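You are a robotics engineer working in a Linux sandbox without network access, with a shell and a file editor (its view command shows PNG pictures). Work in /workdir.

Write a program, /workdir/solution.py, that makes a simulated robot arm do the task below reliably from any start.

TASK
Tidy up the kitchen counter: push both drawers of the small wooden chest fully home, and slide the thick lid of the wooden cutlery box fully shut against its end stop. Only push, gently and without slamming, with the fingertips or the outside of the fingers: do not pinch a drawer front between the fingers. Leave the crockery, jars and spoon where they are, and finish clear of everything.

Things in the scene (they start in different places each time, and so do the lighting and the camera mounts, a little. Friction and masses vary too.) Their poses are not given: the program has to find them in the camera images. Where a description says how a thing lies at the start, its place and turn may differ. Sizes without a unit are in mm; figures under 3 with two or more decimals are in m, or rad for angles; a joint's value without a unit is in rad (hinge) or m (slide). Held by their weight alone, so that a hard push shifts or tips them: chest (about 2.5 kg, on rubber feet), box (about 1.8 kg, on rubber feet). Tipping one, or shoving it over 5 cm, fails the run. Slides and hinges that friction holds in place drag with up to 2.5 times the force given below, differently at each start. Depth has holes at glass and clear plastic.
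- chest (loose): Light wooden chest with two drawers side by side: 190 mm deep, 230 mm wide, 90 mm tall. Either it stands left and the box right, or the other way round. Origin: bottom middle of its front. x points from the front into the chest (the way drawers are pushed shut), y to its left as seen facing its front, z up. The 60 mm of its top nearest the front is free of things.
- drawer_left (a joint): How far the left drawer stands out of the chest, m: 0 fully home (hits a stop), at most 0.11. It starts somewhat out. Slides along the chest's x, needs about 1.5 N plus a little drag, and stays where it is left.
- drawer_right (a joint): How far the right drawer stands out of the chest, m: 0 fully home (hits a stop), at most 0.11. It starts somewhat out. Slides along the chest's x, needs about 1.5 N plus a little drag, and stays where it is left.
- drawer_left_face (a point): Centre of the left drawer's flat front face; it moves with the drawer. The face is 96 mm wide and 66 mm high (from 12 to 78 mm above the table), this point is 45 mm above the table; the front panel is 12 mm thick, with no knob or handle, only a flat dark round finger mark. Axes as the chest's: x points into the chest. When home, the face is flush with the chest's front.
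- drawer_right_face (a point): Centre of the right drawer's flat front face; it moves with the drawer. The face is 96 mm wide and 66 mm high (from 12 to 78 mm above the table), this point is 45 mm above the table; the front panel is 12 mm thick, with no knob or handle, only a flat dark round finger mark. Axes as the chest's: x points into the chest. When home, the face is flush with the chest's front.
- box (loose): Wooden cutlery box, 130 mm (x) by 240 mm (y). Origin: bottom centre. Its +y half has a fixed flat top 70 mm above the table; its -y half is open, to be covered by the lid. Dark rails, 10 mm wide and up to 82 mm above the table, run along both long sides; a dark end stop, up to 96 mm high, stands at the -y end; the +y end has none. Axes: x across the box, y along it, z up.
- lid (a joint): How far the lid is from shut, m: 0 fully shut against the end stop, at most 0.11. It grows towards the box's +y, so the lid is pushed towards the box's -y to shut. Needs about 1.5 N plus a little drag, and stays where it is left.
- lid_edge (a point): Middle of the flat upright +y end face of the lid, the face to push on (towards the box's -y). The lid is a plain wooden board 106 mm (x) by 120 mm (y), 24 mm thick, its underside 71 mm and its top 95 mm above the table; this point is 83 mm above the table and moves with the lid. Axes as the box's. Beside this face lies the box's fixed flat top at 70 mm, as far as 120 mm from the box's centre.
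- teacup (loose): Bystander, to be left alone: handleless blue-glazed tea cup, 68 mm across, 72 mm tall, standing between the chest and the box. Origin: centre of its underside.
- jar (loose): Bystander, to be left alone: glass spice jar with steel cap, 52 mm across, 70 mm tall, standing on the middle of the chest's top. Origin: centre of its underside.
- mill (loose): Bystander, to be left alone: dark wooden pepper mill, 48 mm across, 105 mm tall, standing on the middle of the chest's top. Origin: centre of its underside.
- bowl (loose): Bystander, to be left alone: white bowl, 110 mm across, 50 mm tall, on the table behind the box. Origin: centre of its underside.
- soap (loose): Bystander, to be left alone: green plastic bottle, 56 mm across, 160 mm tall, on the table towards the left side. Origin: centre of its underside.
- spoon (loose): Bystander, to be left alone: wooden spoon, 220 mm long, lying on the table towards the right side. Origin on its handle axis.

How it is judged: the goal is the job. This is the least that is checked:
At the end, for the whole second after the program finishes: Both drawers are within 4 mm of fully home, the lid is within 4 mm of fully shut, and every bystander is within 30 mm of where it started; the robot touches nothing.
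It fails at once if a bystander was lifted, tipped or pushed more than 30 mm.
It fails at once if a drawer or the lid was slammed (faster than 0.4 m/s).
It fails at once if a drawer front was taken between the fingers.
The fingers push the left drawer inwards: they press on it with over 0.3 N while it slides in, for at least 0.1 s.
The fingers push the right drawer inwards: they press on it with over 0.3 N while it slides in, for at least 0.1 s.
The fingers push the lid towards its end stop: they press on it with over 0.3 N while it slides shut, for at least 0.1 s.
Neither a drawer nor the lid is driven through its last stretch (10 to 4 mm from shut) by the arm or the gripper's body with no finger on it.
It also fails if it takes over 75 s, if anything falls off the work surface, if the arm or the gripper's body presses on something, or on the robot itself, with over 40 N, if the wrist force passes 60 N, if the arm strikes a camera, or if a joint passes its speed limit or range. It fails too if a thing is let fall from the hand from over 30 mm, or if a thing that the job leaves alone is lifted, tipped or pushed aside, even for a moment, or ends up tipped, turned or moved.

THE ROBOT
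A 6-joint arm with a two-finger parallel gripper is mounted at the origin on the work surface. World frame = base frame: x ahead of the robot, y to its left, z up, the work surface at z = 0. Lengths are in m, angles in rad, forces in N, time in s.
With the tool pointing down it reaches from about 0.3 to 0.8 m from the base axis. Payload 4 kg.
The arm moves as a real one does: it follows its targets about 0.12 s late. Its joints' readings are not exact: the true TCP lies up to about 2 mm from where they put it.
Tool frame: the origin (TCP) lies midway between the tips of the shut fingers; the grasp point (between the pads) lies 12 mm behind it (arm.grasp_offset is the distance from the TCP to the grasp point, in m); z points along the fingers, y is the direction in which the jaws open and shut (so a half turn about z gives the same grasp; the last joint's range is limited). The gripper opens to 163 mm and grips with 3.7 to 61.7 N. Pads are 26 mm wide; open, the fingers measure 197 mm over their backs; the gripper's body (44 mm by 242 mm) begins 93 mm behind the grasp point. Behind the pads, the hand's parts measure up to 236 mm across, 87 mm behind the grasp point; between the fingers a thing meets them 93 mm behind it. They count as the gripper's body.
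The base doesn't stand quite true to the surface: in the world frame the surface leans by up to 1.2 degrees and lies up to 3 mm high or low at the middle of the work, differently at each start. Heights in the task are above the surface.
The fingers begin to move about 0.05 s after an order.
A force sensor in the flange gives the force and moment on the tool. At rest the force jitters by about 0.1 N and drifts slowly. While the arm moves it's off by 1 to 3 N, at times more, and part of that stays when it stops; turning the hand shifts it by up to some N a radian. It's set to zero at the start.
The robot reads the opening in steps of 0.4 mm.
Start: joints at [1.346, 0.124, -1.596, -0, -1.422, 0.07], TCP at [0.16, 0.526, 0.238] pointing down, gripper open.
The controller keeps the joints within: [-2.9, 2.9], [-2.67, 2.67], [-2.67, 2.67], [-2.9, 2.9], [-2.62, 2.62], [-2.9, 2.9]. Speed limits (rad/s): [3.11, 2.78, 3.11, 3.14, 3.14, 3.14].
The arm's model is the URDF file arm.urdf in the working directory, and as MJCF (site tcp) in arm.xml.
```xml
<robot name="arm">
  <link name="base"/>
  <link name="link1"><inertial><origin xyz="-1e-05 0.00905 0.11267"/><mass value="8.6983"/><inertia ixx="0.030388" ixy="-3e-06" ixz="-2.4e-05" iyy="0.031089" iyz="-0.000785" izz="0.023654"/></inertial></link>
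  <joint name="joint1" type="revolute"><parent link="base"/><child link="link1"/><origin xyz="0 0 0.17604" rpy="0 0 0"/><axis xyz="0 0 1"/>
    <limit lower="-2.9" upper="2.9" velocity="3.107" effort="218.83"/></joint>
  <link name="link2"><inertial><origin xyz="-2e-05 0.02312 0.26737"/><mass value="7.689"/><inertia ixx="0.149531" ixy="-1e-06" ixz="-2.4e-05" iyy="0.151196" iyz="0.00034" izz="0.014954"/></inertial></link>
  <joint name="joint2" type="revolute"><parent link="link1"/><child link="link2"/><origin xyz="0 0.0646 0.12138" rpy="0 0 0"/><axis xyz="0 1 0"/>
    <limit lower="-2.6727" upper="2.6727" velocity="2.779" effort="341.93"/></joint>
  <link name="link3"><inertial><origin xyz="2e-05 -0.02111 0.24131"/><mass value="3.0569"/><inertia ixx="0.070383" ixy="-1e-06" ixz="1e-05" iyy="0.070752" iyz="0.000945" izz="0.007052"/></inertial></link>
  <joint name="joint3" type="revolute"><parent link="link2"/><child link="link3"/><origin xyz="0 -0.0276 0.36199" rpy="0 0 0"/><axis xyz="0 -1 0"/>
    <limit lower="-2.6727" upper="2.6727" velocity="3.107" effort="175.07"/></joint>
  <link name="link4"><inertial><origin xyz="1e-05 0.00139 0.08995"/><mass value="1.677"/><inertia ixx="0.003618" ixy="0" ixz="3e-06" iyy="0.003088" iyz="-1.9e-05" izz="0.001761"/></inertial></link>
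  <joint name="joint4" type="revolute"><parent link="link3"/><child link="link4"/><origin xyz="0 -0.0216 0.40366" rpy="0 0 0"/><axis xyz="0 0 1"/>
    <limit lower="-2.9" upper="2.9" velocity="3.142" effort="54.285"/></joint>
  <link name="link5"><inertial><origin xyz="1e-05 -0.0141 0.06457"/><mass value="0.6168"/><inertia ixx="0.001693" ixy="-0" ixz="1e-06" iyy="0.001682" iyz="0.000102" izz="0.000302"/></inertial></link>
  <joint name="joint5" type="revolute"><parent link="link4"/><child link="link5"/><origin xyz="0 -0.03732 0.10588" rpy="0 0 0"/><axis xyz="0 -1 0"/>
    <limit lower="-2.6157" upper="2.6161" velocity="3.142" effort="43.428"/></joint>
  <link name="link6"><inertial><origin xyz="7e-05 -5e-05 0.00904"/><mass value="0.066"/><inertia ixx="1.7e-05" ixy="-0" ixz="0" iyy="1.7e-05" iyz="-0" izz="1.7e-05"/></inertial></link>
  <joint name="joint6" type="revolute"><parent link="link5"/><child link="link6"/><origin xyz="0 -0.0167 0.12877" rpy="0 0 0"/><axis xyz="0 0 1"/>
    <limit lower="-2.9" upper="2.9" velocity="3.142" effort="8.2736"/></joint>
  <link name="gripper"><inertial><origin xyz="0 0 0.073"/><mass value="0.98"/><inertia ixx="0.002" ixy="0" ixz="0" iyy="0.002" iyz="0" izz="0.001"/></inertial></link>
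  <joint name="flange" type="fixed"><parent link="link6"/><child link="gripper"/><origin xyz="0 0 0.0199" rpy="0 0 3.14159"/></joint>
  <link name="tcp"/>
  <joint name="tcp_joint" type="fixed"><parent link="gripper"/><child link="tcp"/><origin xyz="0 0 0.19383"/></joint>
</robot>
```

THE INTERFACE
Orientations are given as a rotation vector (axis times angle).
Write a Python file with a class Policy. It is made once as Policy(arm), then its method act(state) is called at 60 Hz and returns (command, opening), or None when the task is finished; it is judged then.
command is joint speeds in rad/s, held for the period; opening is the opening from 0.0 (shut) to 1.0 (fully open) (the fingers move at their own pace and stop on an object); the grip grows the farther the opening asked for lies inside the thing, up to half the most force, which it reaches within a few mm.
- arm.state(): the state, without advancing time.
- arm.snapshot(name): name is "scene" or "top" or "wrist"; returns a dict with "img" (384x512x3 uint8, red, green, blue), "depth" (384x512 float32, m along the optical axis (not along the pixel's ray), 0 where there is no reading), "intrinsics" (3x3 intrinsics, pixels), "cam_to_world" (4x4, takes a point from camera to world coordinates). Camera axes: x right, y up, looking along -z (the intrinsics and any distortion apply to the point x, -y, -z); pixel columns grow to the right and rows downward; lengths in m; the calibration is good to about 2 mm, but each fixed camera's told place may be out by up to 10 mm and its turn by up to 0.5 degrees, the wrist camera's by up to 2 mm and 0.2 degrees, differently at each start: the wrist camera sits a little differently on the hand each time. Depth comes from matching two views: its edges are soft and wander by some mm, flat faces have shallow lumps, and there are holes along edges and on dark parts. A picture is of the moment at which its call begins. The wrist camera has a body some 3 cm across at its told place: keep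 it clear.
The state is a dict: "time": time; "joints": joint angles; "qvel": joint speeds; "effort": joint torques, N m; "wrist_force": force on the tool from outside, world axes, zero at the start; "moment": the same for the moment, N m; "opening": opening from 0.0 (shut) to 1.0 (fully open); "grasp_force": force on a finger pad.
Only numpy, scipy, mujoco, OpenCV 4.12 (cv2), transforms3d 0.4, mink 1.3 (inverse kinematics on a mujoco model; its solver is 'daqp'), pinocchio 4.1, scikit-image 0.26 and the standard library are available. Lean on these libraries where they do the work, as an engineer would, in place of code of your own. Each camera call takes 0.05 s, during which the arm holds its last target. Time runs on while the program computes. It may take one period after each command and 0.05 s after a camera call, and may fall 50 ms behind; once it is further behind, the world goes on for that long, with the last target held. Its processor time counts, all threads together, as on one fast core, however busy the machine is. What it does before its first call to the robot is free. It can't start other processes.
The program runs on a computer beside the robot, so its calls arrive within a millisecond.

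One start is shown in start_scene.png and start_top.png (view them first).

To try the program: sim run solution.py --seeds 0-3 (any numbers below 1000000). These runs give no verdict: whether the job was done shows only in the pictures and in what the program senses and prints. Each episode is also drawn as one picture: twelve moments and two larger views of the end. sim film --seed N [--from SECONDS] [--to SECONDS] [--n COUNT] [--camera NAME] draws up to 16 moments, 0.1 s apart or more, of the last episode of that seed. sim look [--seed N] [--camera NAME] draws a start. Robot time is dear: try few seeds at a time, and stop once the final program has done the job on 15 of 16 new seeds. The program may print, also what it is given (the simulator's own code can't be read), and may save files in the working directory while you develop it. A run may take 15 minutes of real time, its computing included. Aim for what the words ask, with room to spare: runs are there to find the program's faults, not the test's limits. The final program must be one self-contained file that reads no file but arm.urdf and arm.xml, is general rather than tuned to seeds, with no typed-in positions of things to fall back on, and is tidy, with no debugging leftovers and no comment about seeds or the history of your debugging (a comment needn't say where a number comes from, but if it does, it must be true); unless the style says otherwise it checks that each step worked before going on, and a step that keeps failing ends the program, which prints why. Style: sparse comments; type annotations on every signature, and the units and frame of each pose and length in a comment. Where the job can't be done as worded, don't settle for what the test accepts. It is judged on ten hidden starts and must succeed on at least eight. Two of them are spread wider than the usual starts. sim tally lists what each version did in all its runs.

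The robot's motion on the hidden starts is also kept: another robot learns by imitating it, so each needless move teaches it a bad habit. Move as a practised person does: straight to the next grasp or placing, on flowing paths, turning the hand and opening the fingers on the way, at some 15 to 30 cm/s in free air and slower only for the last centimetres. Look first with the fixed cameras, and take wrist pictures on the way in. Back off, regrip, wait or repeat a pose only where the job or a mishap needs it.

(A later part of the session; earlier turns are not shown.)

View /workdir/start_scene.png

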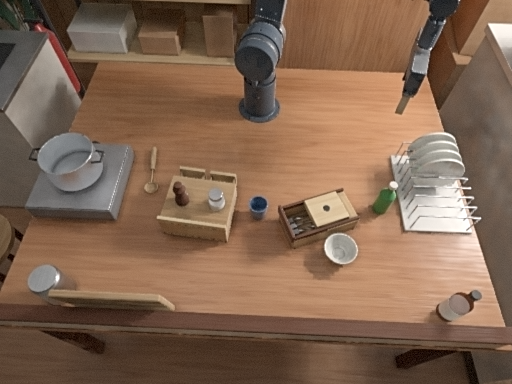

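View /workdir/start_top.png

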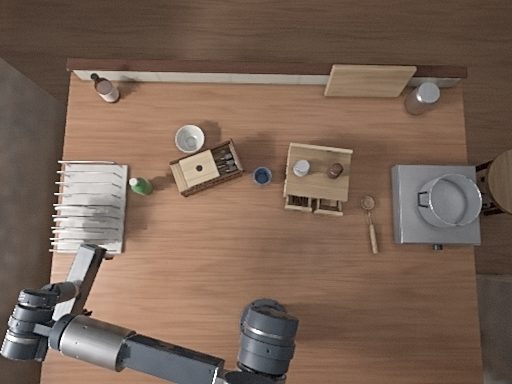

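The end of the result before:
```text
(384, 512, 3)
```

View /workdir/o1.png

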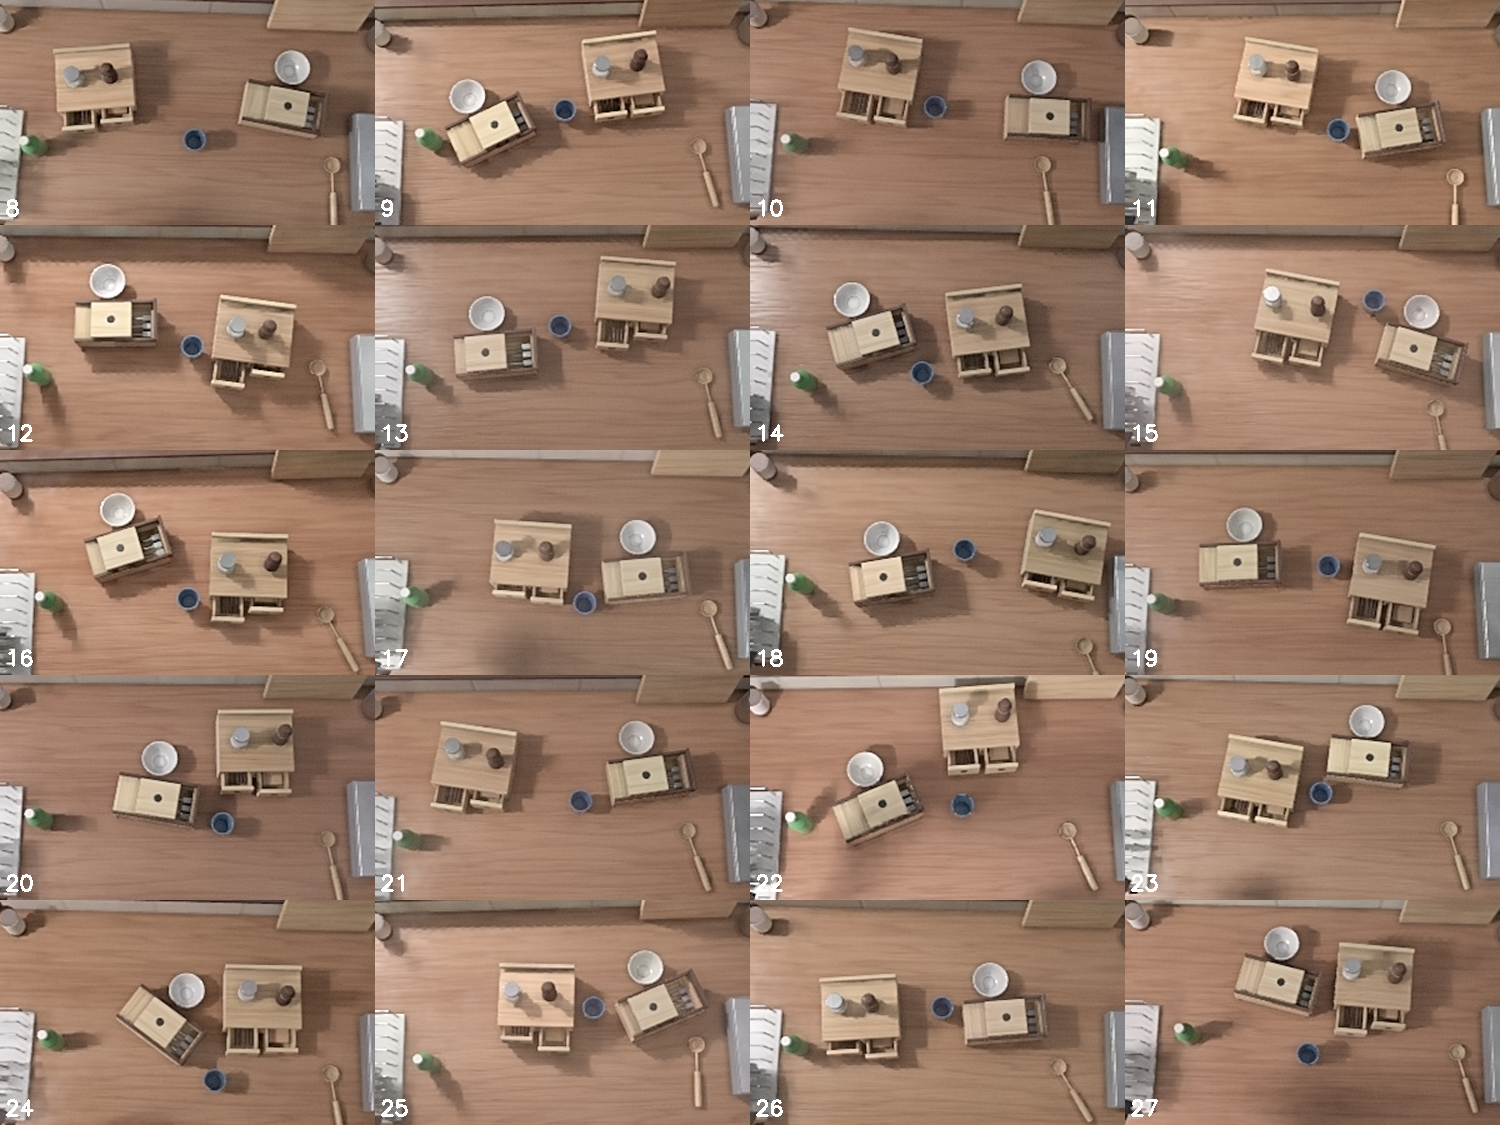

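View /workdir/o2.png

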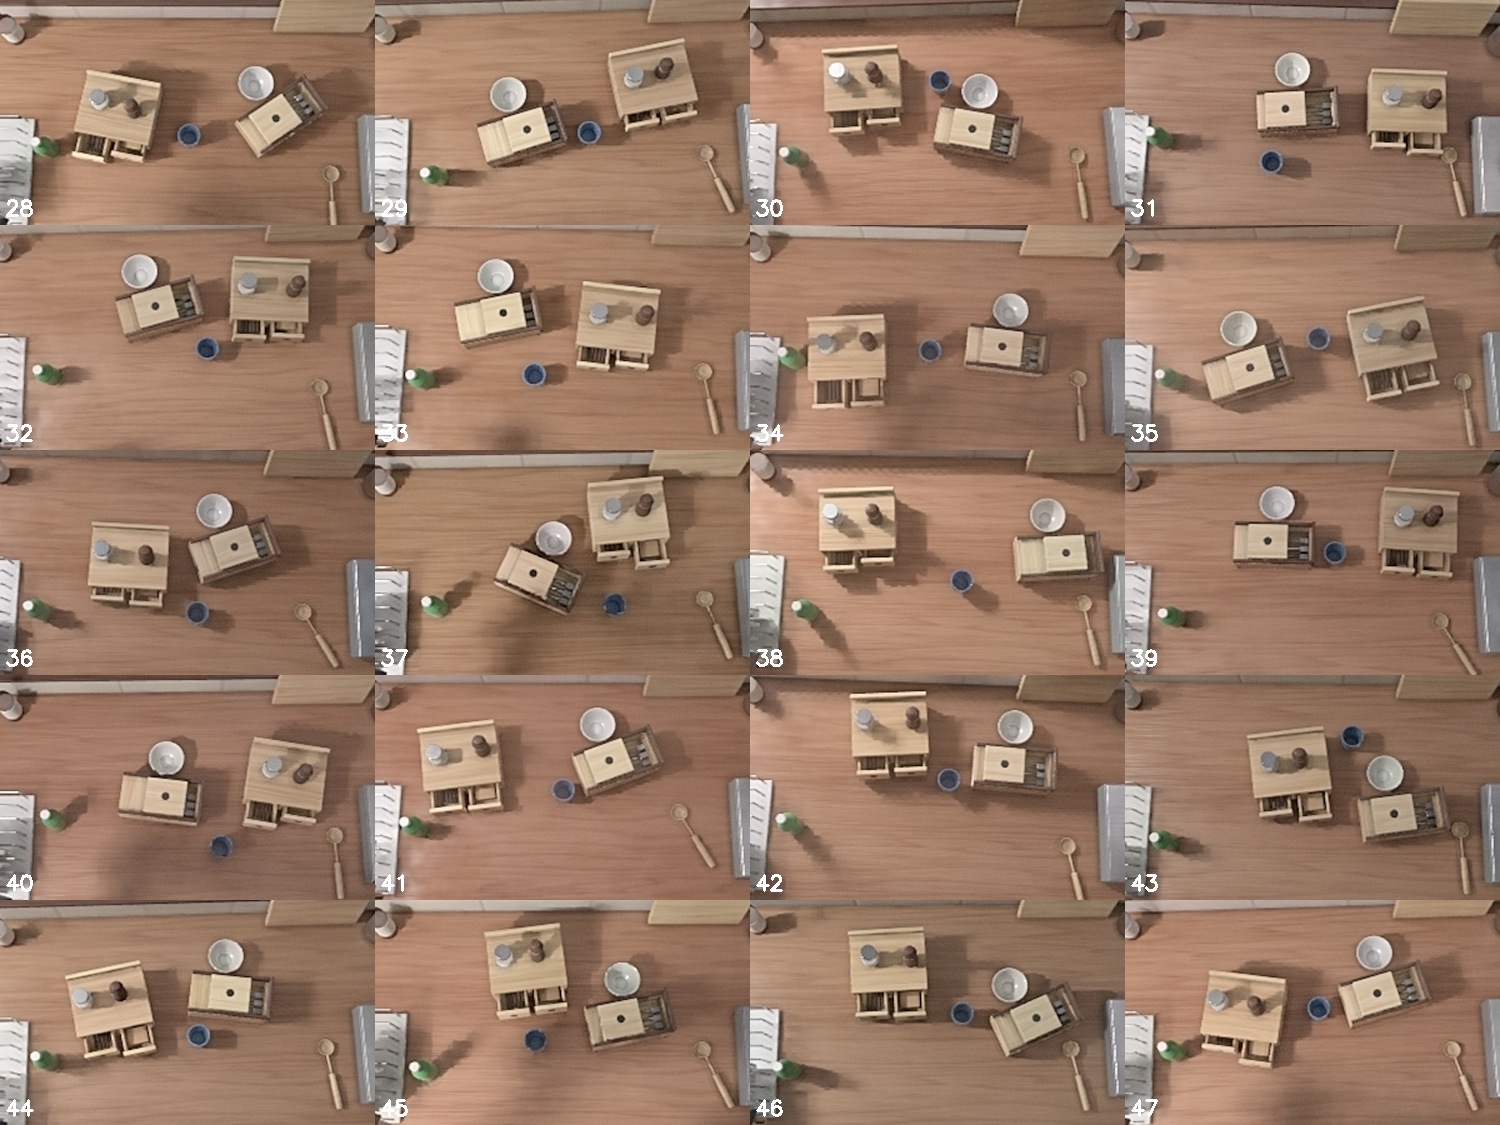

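```bash
cd /workdir; cat > coarse.py <<'E'
import numpy as np, cv2
def cloud(s):
    K=s['intrinsics'];z=s['depth'];v,u=np.nonzero(z>0);d=z[v,u]
    p=np.c_[(u-K[0,2])/K[0,0]*d,-(v-K[1,2])/K[1,1]*d,-d];T=s['cam_to_world']
    return p@T[:3,:3].T+T[:3,3], s['img'][v,u]
def plane(p):
    m=(p[:,0]>.15)&(p[:,0]<.85)&(abs(p[:,1])<.5)&(abs(p[:,2])<.04);q=p[m]
    A=np.c_[q[:,:2],np.ones(len(q))];k=np.ones(len(q),bool)
    for t in(.015,.008,.005,.004):
        c=np.linalg.lstsq(A[k],q[k,2],rcond=None)[0];r=q[:,2]-A@c;k=abs(r)<t
    return c
C=.006;O=np.array([.2,-.66]);N=(135,220)
def hmap(p):
    ij=np.round((p[:,:2]-O)/C).astype(int);k=(ij>=0).all(1)&(ij<N).all(1)
    H=np.zeros(N,np.float32);np.maximum.at(H,tuple(ij[k].T),p[k,2].astype(np.float32));return cv2.morphologyEx(H,cv2.MORPH_CLOSE,np.ones((2,2)))
def match(H,kind,yaws):
    g=np.arange(-27,28)*C;X,Y=np.meshgrid(g,g,indexing='ij');best=(9,)
    for a in yaws:
        x=X*np.cos(a)+Y*np.sin(a);y=-X*np.sin(a)+Y*np.cos(a)
        if kind=='chest':
            T=np.where((abs(x)<.095)&(abs(y)<.115),.09,0);W=(abs(x)<.115)&(abs(y)<.135)&~((x<-.095)&(abs(y)<.11))
        else:
            T=np.where((abs(x)<.065)&(abs(y)<.12),.08,0);W=(abs(x)<.085)&(abs(y)<.14)&~((abs(x)<.055)&(y<-.01)&(y>-.115))
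        r=cv2.matchTemplate(np.minimum(H,.095),T.astype(np.float32),cv2.TM_SQDIFF,mask=W.astype(np.float32))/W.sum()
        i=np.unravel_index(r.argmin(),r.shape)
        if r[i]<best[0]:best=(r[i],*(O+(np.array(i)+27)*C),a)
    return best
def find(s):
    p,_=cloud(s);c=plane(p);p[:,2]-=p[:,:2]@c[:2]+c[2];H=hmap(p)
    return match(H,'chest',np.radians(np.arange(-40,41,4))),match(H,'box',np.radians(np.arange(-60,61,4)))
if __name__=='__main__':
    import pickle,time
    for i in range(8):
        t=time.process_time();r=find(pickle.load(open(f'data/s{i}.pkl','rb'))['top']);print(i,[(round(a[0]**.5,4),round(a[1],3),round(a[2],3),round(np.degrees(a[3]))) for a in r],time.process_time()-t)
E
python coarse.py
cat > exp1.py <<'E'
import sys; sys.path.insert(0,'/workdir')
import numpy as np, pickle, time, mujoco, mink, coarse
from scipy.spatial.transform import Rotation as Ro
def rot(p): return (Ro.from_rotvec([p[5],-p[4],0])*Ro.from_euler('z',p[3])*Ro.from_euler('x',np.pi)).as_matrix()
class Policy:
    def __init__(s, arm):
        s.arm=arm; s.cfg=mink.Configuration(mujoco.MjModel.from_xml_path('arm.xml')); s.task=mink.FrameTask('tcp','site',1.,.3); s.g=s.run(); s.log=[]; s.pics=[]
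    def act(s,st):
        s.st=st; return next(s.g,None)
    def go(s,b,T,snap=None):
        a=s.p.copy(); n=int(T*60)
        for k in range(1,n+1):
            u=k/n;u=u*u*(3-2*u);s.p=a+(b-a)*u
            if k==snap: s.pics.append((s.arm.state(),s.arm.snapshot('wrist')))
            s.task.set_target(mink.SE3.from_rotation_and_translation(mink.SO3.from_matrix(rot(s.p)),s.p[:3]))
            v=mink.solve_ik(s.cfg,[s.task],1/60,'daqp',1e-6); s.cfg.integrate_inplace(v,1/60)
            s.log.append((s.st,s.cfg.q.copy(),s.p.copy())); yield v,0.
    def run(s):
        top=s.arm.snapshot('top'); ch,bx=coarse.find(top); s.cfg.update(s.st['joints'])
        T=s.cfg.get_transform_frame_to_world('tcp','site').as_matrix()
        s.p=np.r_[T[:3,3],np.arctan2(T[1,0],T[0,0]),0,0]
        d=np.array([np.cos(ch[3]),np.sin(ch[3])]); e=np.array([-np.sin(bx[3]),np.cos(bx[3])])
        A=np.r_[ch[1:3]-d*.2+.055*np.array([-d[1],d[0]]),.2,ch[3],.35*d]; B=np.r_[bx[1:3]+e*.11,.21,bx[3]+np.pi/2,-.17*e]
        for P in (A,B):
            yield from s.go(P,2.5,100); yield from s.go(P,.7,40)
        P=B.copy();P[2]=.15
        yield from s.go(P,.6); yield from s.go(P,.7,40)
        pickle.dump((top,ch,bx,s.log,s.pics),open(f'data/e_{ch[2]:.2f}.pkl','wb'))
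E
sim run exp1.py --seeds 0-1; ls data/e_*
```

```text
0 [(np.float64(0.0209), np.float64(0.74), np.float64(0.15), -12), (np.float64(0.0274), np.float64(0.536), np.float64(-0.138), 20)] 0.48471042
1 [(np.float64(0.0201), np.float64(0.704), np.float64(-0.24), 12), (np.float64(0.0227), np.float64(0.602), np.float64(0.24), 8)] 0.46791340000000003
2 [(np.float64(0.0211), np.float64(0.686), np.float64(0.288), -8), (np.float64(0.0289), np.float64(0.578), np.float64(-0.192), -24)] 0.4391621699999999
3 [(np.float64(0.0172), np.float64(0.716), np.float64(-0.144), 4), (np.float64(0.0255), np.float64(0.65), np.float64(0.168), -12)] 0.45254207
4 [(np.float64(0.0203), np.float64(0.65), np.float64(0.138), -12), (np.float64(0.0274), np.float64(0.524), np.float64(-0.228), -16)] 0.4537787499999997
5 [(np.float64(0.0199), np.float64(0.602), np.float64(-0.27), -8), (np.float64(0.0283), np.float64(0.626), np.float64(0.234), -24)] 0.44555365999999985
6 [(np.float64(0.0231), np.float64(0.692), np.float64(0.084), -4), (np.float64(0.0278), np.float64(0.53), np.float64(-0.282), 4)] 0.45671399999999984
7 [(np.float64(0.0217), np.float64(0.692), np.float64(-0.12), -4), (np.float64(0.0258), np.float64(0.614), np.float64(0.318), 8)] 0.4512501600000003
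seed 0: ran (9.42 s, 0.12 s of it while the program computed)
  peaks (forces smoothed over 0.04 s; joint_speed as a share of its limit): {'wrist_N': 1.19, 'joint_speed': 0.53}
seed 1: ran (9.41 s, 0.11 s of it while the program computed)
  peaks (forces smoothed over 0.04 s; joint_speed as a share of its limit): {'wrist_N': 2.02, 'joint_speed': 0.49}
seed 0 drawn, picture: /workdir/pics/film_10_0.png
seed 1 drawn, picture: /workdir/pics/film_10_1.png
2 run
data/e_-0.24.pkl
data/e_0.15.pkl
```

```bash
cd /workdir; cat > v.py <<'E'
import pickle, numpy as np, cv2, mujoco, coarse
np.set_printoptions(precision=4,suppress=True,linewidth=160)
m=mujoco.MjModel.from_xml_path('arm.xml');dd=mujoco.MjData(m)
def fk(q):
  dd.qpos[:]=q;mujoco.mj_kinematics(m,dd);T=np.eye(4);T[:3,:3]=dd.site_xmat[0].reshape(3,3);T[:3,3]=dd.site_xpos[0];return T
def cd(z,a,b): 
    c=cv2.applyColorMap(np.uint8(np.clip((z-a)/(b-a),0,1)*255),cv2.COLORMAP_TURBO); return c
rows=[]
for f in ('0.15','-0.24'):
  top,ch,bx,log,pics=pickle.load(open(f'data/e_{f}.pkl','rb'))
  a=[];b=[]
  for st,s in pics:
    p,_=coarse.cloud(s);H=np.zeros((384,512));H[s['depth']>0]=p[:,2];c=cd(H,-.01,.12);c[s['depth']==0]=0
    a.append(s['img'][...,::-1]);b.append(c);print((np.linalg.inv(fk(st['joints']))@s['cam_to_world'])[:3,3],coarse.plane(p))
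  rows+= [np.hstack([a[i] for i in(1,2,3,4)]),np.hstack([b[i] for i in(1,2,3,4)])]
cv2.imwrite('o1.png',np.vstack(rows))
for k in list(range(0,92,10))+list(range(96,116))+list(range(120,200,6)):
  st,q,p=log[k];x=fk(st['joints'])[:3,3];xp=fk(st['joints']+st['qvel']*1e-3)[:3,3];print(k,round(st['time'],3),(p[:3]-x)*1000,round(np.linalg.norm(xp-x)*1e3,3),st['wrist_force'],round(st['opening'],2))
st,s=pics[1];T=fk(st['joints']);p,c=coarse.cloud(s);p=(p-T[:3,3])@T[:3,:3];p=p[p[:,2]<.01]
for z in np.arange(-.11,.01,.004):
  q=p[(p[:,2]>z)&(p[:,2]<z+.004)&(abs(p[:,0])<.03)]
  if len(q)>5:print(round(z,3),len(q),np.percentile(q[:,0],[2,50,98]),np.percentile(q[:,1],[1,99]))
E
python v.py
```

View /workdir/o1.png

View /workdir/pics/film_10_0.png

```text
[ 0.0723 -0.0022 -0.1737] [-0.0032  0.0118  0.003 ]
[ 0.0723 -0.0022 -0.1737] [-0.0023  0.011   0.0028]
[ 0.0723 -0.0022 -0.1737] [-0.0046  0.01    0.005 ]
[ 0.0723 -0.0022 -0.1737] [-0.0038  0.0087  0.0042]
[ 0.0723 -0.0022 -0.1737] [-0.0035  0.0085  0.0042]
[ 0.0723 -0.0022 -0.1737] [-0.0171 -0.0031  0.0058]
[ 0.0723 -0.0022 -0.1737] [-0.0169 -0.0048  0.0051]
[ 0.0723 -0.0022 -0.1737] [-0.0182 -0.0027  0.0074]
[ 0.0723 -0.0022 -0.1737] [-0.0189 -0.0024  0.0084]
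[ 0.0723 -0.0022 -0.1737] [-0.0189 -0.0027  0.0089]
0 0.0 [ 0.0457 -0.0981 -0.005 ] 0.001 [0. 0. 0.] 1.0
10 0.325 [  5.2657 -10.6612  -1.5197] 0.025 [0.1105 1.5211 0.572 ] 0.91
20 0.492 [ 11.6641 -23.6941  -1.508 ] 0.165 [-0.5133  1.6868  0.716 ] 0.71
30 0.658 [ 16.6769 -34.3134  -2.2415] 0.255 [ 0.1247  1.4863 -0.8116] 0.51
40 0.825 [ 20.8056 -43.3298  -3.0172] 0.336 [-1.265   0.9958 -0.4957] 0.31
50 0.992 [ 24.0087 -50.2567  -3.5172] 0.4 [-1.0163  0.3118  0.437 ] 0.11
60 1.158 [ 26.2356 -55.3384  -3.9313] 0.446 [-3.6609 -1.0478 -1.8589] 0.0
70 1.325 [ 27.4223 -58.6712  -4.3039] 0.473 [-1.7978  0.0079  0.9115] 0.0
80 1.492 [ 26.3343 -58.8101  -5.1801] 0.494 [-3.4636  0.0205  0.6183] 0.0
90 1.658 [ 25.6564 -57.7363  -5.5595] 0.484 [-4.8769  1.8371 -1.8045] 0.0
96 1.758 [ 25.7438 -55.5538  -4.8193] 0.471 [-6.0097 -0.9415 -0.2252] 0.0
97 1.775 [ 25.9165 -55.0945  -4.4503] 0.467 [-6.2658  0.2799 -0.9222] 0.0
98 1.792 [ 26.0353 -54.638   -4.1463] 0.464 [-7.135   1.3559  0.2784] 0.0
99 1.808 [ 26.1089 -54.1769  -3.8748] 0.461 [-5.908   1.1869  0.8673] 0.0
100 1.875 [ 17.5047 -33.757   -2.2745] 0.391 [-3.512  -1.4942  1.7448] 0.0
101 1.892 [ 18.236  -34.557   -2.1695] 0.345 [-4.6142 -3.0398  1.0946] 0.0
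102 1.908 [ 19.2292 -35.9277  -2.0489] 0.308 [-3.734  -1.4545  1.0234] 0.0
103 1.925 [ 20.3213 -37.7214  -1.9329] 0.285 [-3.714  -0.8326  0.2726] 0.0
104 1.942 [ 21.3565 -39.7203  -1.843 ] 0.278 [-3.2749  1.5442 -1.0257] 0.0
105 1.958 [ 22.2287 -41.6909  -1.805 ] 0.284 [-5.6753  0.636  -0.9983] 0.0
106 1.975 [ 22.8942 -43.4498  -1.8313] 0.299 [-5.7895  1.4597 -0.312 ] 0.0
107 1.992 [ 23.3498 -44.8824  -1.9207] 0.319 [-6.1936  1.1212 -0.5314] 0.0
108 2.008 [ 23.6186 -45.9329  -2.0627] 0.338 [-5.5209  0.7026 -1.5039] 0.0
109 2.025 [ 23.7336 -46.6043  -2.2388] 0.355 [-5.6846  0.6402 -1.38  ] 0.0
110 2.042 [ 23.7247 -46.9318  -2.4303] 0.369 [-7.0425  1.0433 -0.2853] 0.0
111 2.058 [ 23.616  -46.9608  -2.625 ] 0.38 [-7.2875  0.3854 -0.9677] 0.0
112 2.075 [ 23.4339 -46.7496  -2.8002] 0.386 [-4.3964  0.5452 -0.9113] 0.0
113 2.092 [ 23.1915 -46.3439  -2.9439] 0.391 [-4.5842  0.2541 -1.4416] 0.0
114 2.108 [ 22.9033 -45.7905  -3.052 ] 0.392 [-6.1718  0.3868 -0.6358] 0.0
115 2.125 [ 22.586  -45.1198  -3.1103] 0.391 [-6.7603  1.6645 -0.4769] 0.0
120 2.208 [ 20.8143 -40.8693  -2.7585] 0.366 [-4.1221  1.6768 -1.5568] 0.0
126 2.308 [ 18.5521 -35.0417  -1.6779] 0.321 [-4.8412 -0.4405 -0.0452] 0.0
132 2.408 [ 15.8374 -28.6604  -0.9088] 0.271 [-6.3412 -0.6436 -0.4648] 0.0
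138 2.508 [ 12.5908 -21.5504  -0.4546] 0.216 [-7.1659  1.0962 -0.8216] 0.0
144 2.608 [  8.946  -13.6811  -0.0037] 0.154 [-6.9044  0.0654 -0.381 ] 0.0
150 2.708 [ 4.6686 -5.338   0.3405] 0.088 [-6.6717 -0.8622 -1.0178] 0.0
156 2.808 [ 1.5971 -0.8335 -0.0263] 0.024 [-6.946   0.1135 -1.1572] 0.0
162 2.908 [ 0.683  -0.5071 -0.643 ] 0.005 [-7.5516  0.127  -1.5796] 0.0
168 3.008 [ 0.3826 -0.5834 -0.8966] 0.006 [-7.8693  0.3224 -1.5654] 0.0
174 3.108 [-0.1254 -0.4349 -1.5209] 0.008 [-7.4606  0.1804 -1.7056] 0.0
180 3.208 [-0.5222 -0.3008 -1.8035] 0.003 [-6.8517  0.2786 -1.9492] 0.0
186 3.308 [-0.5333 -0.102  -1.4283] 0.004 [-7.3875  0.5477 -1.6583] 0.0
192 3.458 [-0.411   0.2031 -0.9243] 0.002 [-7.4824  0.134  -0.9897] 0.0
198 3.558 [ 0.0282  3.7308 -0.8352] 0.001 [-7.1741  0.4157 -1.293 ] 0.0
-0.11 1198 [0.0161 0.0175 0.019 ] [-0.0605  0.0561]
-0.106 2489 [0.0134 0.0171 0.018 ] [-0.04    0.0397]
-0.102 1889 [0.0113 0.0172 0.018 ] [-0.0384  0.0373]
-0.098 446 [0.0066 0.0159 0.0172] [-0.0658  0.065 ]
-0.094 246 [0.0028 0.0121 0.0147] [-0.0768  0.0702]
-0.09 386 [0.0007 0.011  0.0122] [-0.0547  0.0425]
-0.086 528 [-0.0012  0.0109  0.0119] [-0.0434  0.0435]
-0.082 481 [-0.0066  0.011   0.012 ] [-0.0263  0.0462]
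-0.078 442 [-0.0096  0.0108  0.012 ] [-0.0348  0.049 ]
-0.074 409 [-0.0116  0.0109  0.0119] [-0.0491  0.0457]
-0.07 331 [-0.0118  0.0106  0.0116] [-0.0484  0.0492]
-0.066 308 [-0.0136  0.0105  0.0115] [-0.0366  0.0462]
-0.062 339 [-0.0118  0.0105  0.0116] [-0.0212  0.0451]
-0.058 1824 [-0.0128  0.0022  0.0112] [-0.0166  0.0145]
-0.054 537 [-0.0175  0.0102  0.0116] [-0.0191  0.0166]
-0.05 406 [-0.0193  0.0104  0.0117] [-0.0173  0.0178]
-0.046 364 [-0.0101  0.0103  0.0115] [-0.0193  0.0163]
-0.042 295 [-0.0101  0.0104  0.0117] [-0.0178  0.0201]
-0.038 276 [-0.0279  0.0103  0.0116] [-0.019   0.0206]
-0.034 259 [-0.0096  0.0104  0.0118] [-0.0174  0.016 ]
-0.03 212 [0.0066 0.0105 0.0119] [-0.0201  0.0158]
-0.026 181 [0.0017 0.0104 0.0117] [-0.0206  0.0162]
-0.022 176 [0.0058 0.0102 0.0115] [-0.0191  0.0147]
-0.018 179 [0.0035 0.0104 0.0114] [-0.0188  0.0172]
-0.014 162 [0.0038 0.0105 0.0116] [-0.0195  0.0143]
-0.01 156 [0.0066 0.0104 0.0116] [-0.0197  0.0154]
-0.006 73 [-0.0031  0.0102  0.0116] [-0.0196  0.0209]
-0.002 28 [0.0009 0.0095 0.0108] [-0.016   0.0194]
0.002 30 [-0.0134  0.008   0.0092] [-0.0264  0.0177]
0.006 12 [-0.0202  0.0045  0.0072] [-0.0251  0.0251]
```

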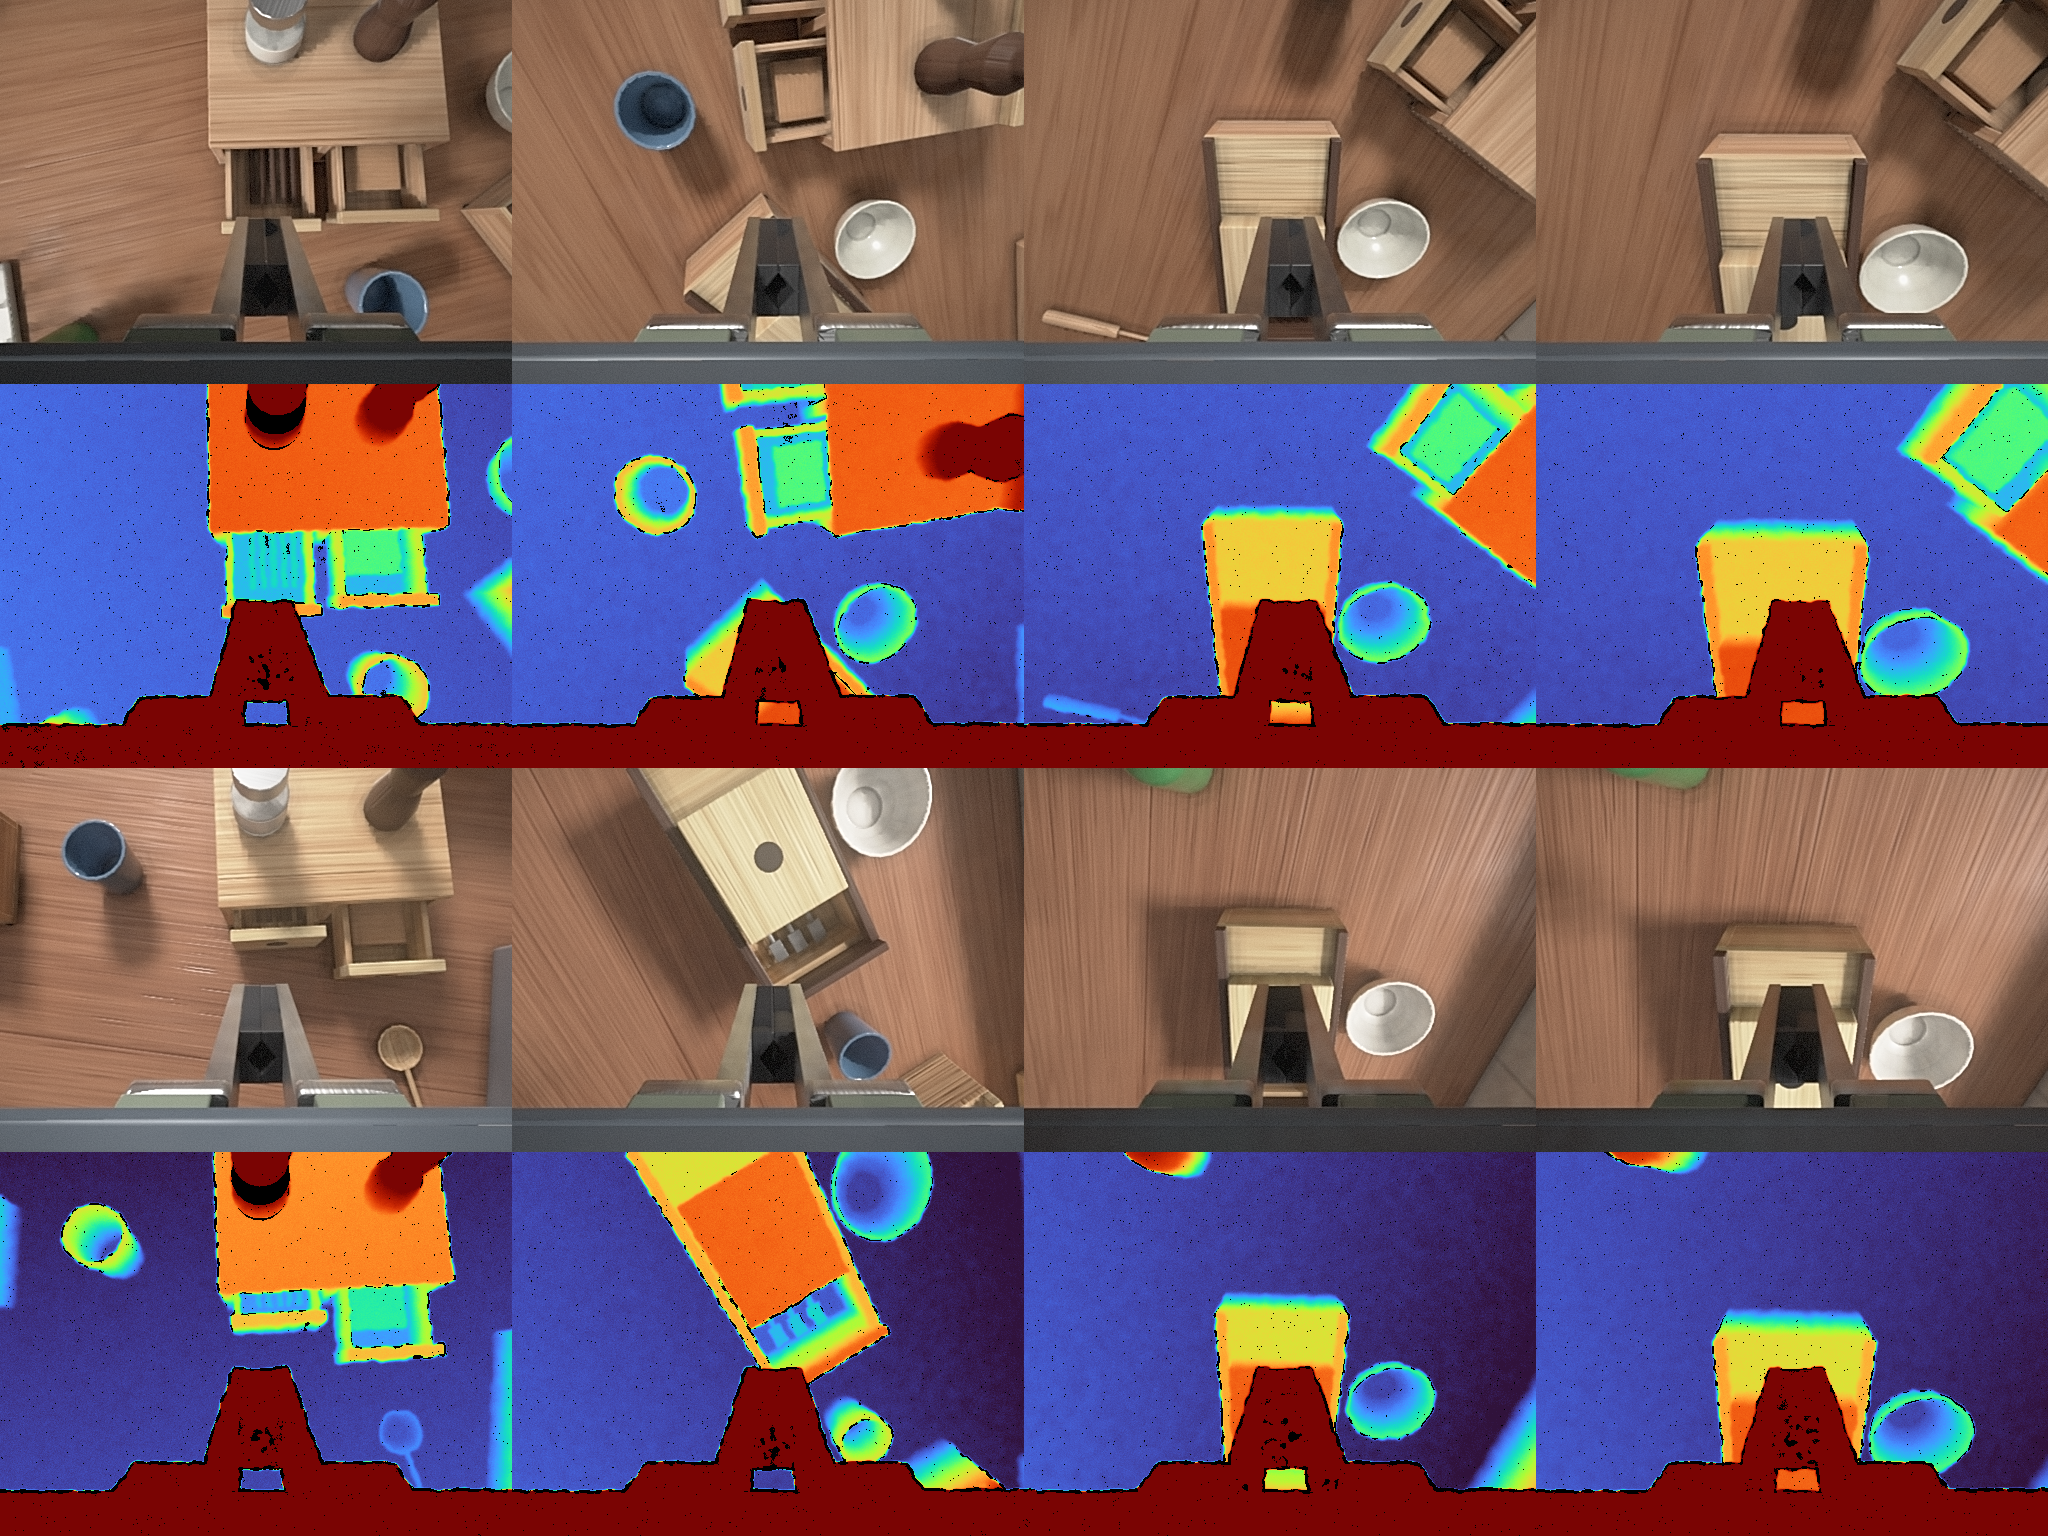

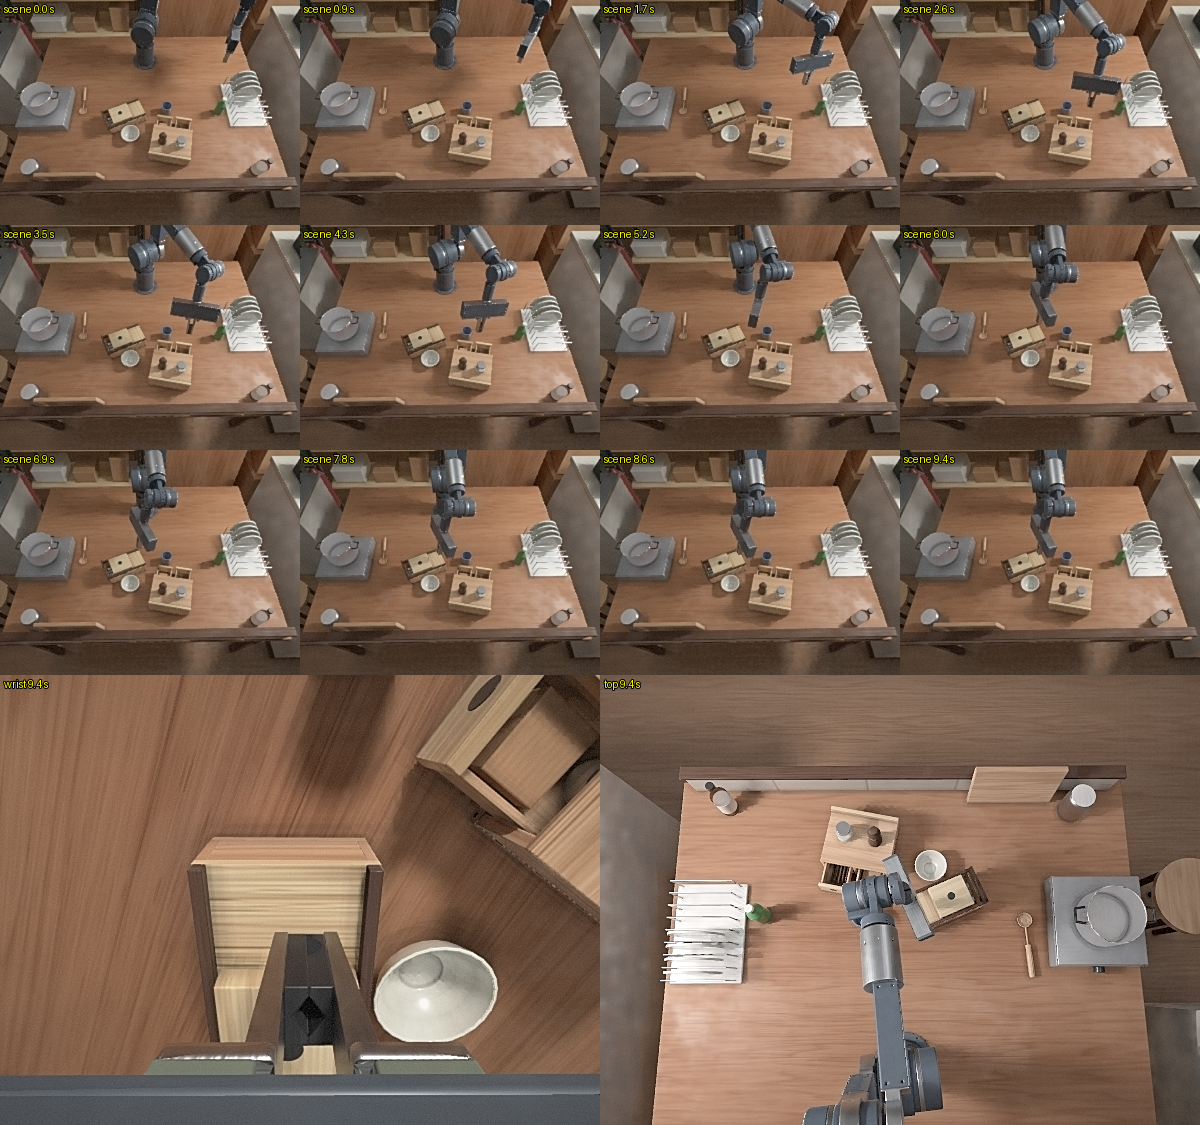

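```bash
cd /workdir; python -c "import matplotlib" ; cat > v.py <<'E'
import pickle, numpy as np, cv2, coarse
np.set_printoptions(precision=4,suppress=True,linewidth=160)
def loc(p,x,y,a):
    c,s=np.cos(a),np.sin(a);d=p[:,:2]-[x,y];return np.c_[d@[c,s],d@[-s,c],p[:,2]]
def plot(u,v,u0,v0,w,h,k=3000):
    im=np.full((int(h*k),int(w*k),3),255,np.uint8)
    for g in np.arange(-.3,.3,.01):
        col=(150,150,255) if abs(round(g*100))%5==0 else (230,230,230)
        cv2.line(im,(int((g-u0)*k),0),(int((g-u0)*k),9999),col);cv2.line(im,(0,int((v0+h-g)*k)),(9999,int((v0+h-g)*k)),col)
    i=((v0+h-v)*k).astype(int);j=((u-u0)*k).astype(int);m=(i>=0)&(i<im.shape[0])&(j>=0)&(j<im.shape[1]);im[i[m],j[m]]=0;return im
top,ch,bx,log,pics=pickle.load(open('data/e_-0.24.pkl','rb'))
def lev(s):
    p,_=coarse.cloud(s);c=coarse.plane(p);p[:,2]-=p[:,:2]@c[:2]+c[2];return p
def rect(p,cx,cy,r,lo,hi):
    q=p[(p[:,2]>lo)&(p[:,2]<hi)&(np.hypot(p[:,0]-cx,p[:,1]-cy)<r)]
    R=cv2.minAreaRect(q[:,:2].astype(np.float32));print(R);return R
p=lev(pics[1][1]);R=rect(p,ch[1],ch[2],.17,.086,.094);a=np.radians((R[2]+45)%90-45);q=loc(p,*R[0],a)
t=q[(abs(q[:,2]-.09)<.004)&(abs(q[:,1])<.1)&(abs(q[:,0])<.2)];q[:,0]-=np.percentile(t[:,0],.3)
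ims=[]
for y in(.055,-.055):
    m=abs(q[:,1]-y)<.025;ims.append(plot(q[m,0],q[m,2],-.15,-.01,.3,.12))
m=(q[:,0]<-.004)&(q[:,0]>-.12);ims.append(plot(q[m,1],q[m,2],-.15,-.01,.3,.12))
m=(q[:,0]>.01)&(q[:,0]<.05);ims.append(plot(q[m,1],q[m,2],-.15,-.01,.3,.12))
p=lev(pics[2][1]);R=rect(p,bx[1],bx[2],.1,.091,.1);a=np.radians((R[2]+45)%90-45);q=loc(p,*R[0],a);q2=loc(lev(pics[3][1]),*R[0],a);q[:,1]+=.01;q2[:,1]+=.01
for qq in(q,q2):
  m=abs(qq[:,0])<.045;ims.append(plot(qq[m,1],qq[m,2],-.15,-.01,.3,.12))
for qq in(q,q2):
  m=(qq[:,1]>.0)&(qq[:,1]<.11);ims.append(plot(qq[m,0],qq[m,2],-.15,-.01,.3,.12))
cv2.imwrite('o1.png',np.vstack([np.hstack(ims[i:i+2]) for i in range(0,8,2)]))
E
python v.py
```

View /workdir/o1.png

```text
((0.6731076836585999, -0.2622491717338562), (0.14923633635044098, 0.2373347133398056), 8.101646423339844)
((0.596960723400116, 0.23497873544692993), (0.10738854855298996, 0.12074130773544312), 10.308833122253418)
Traceback (most recent call last):
  File "<string>", line 1, in <module>
    import matplotlib
ModuleNotFoundError: No module named 'matplotlib'
```

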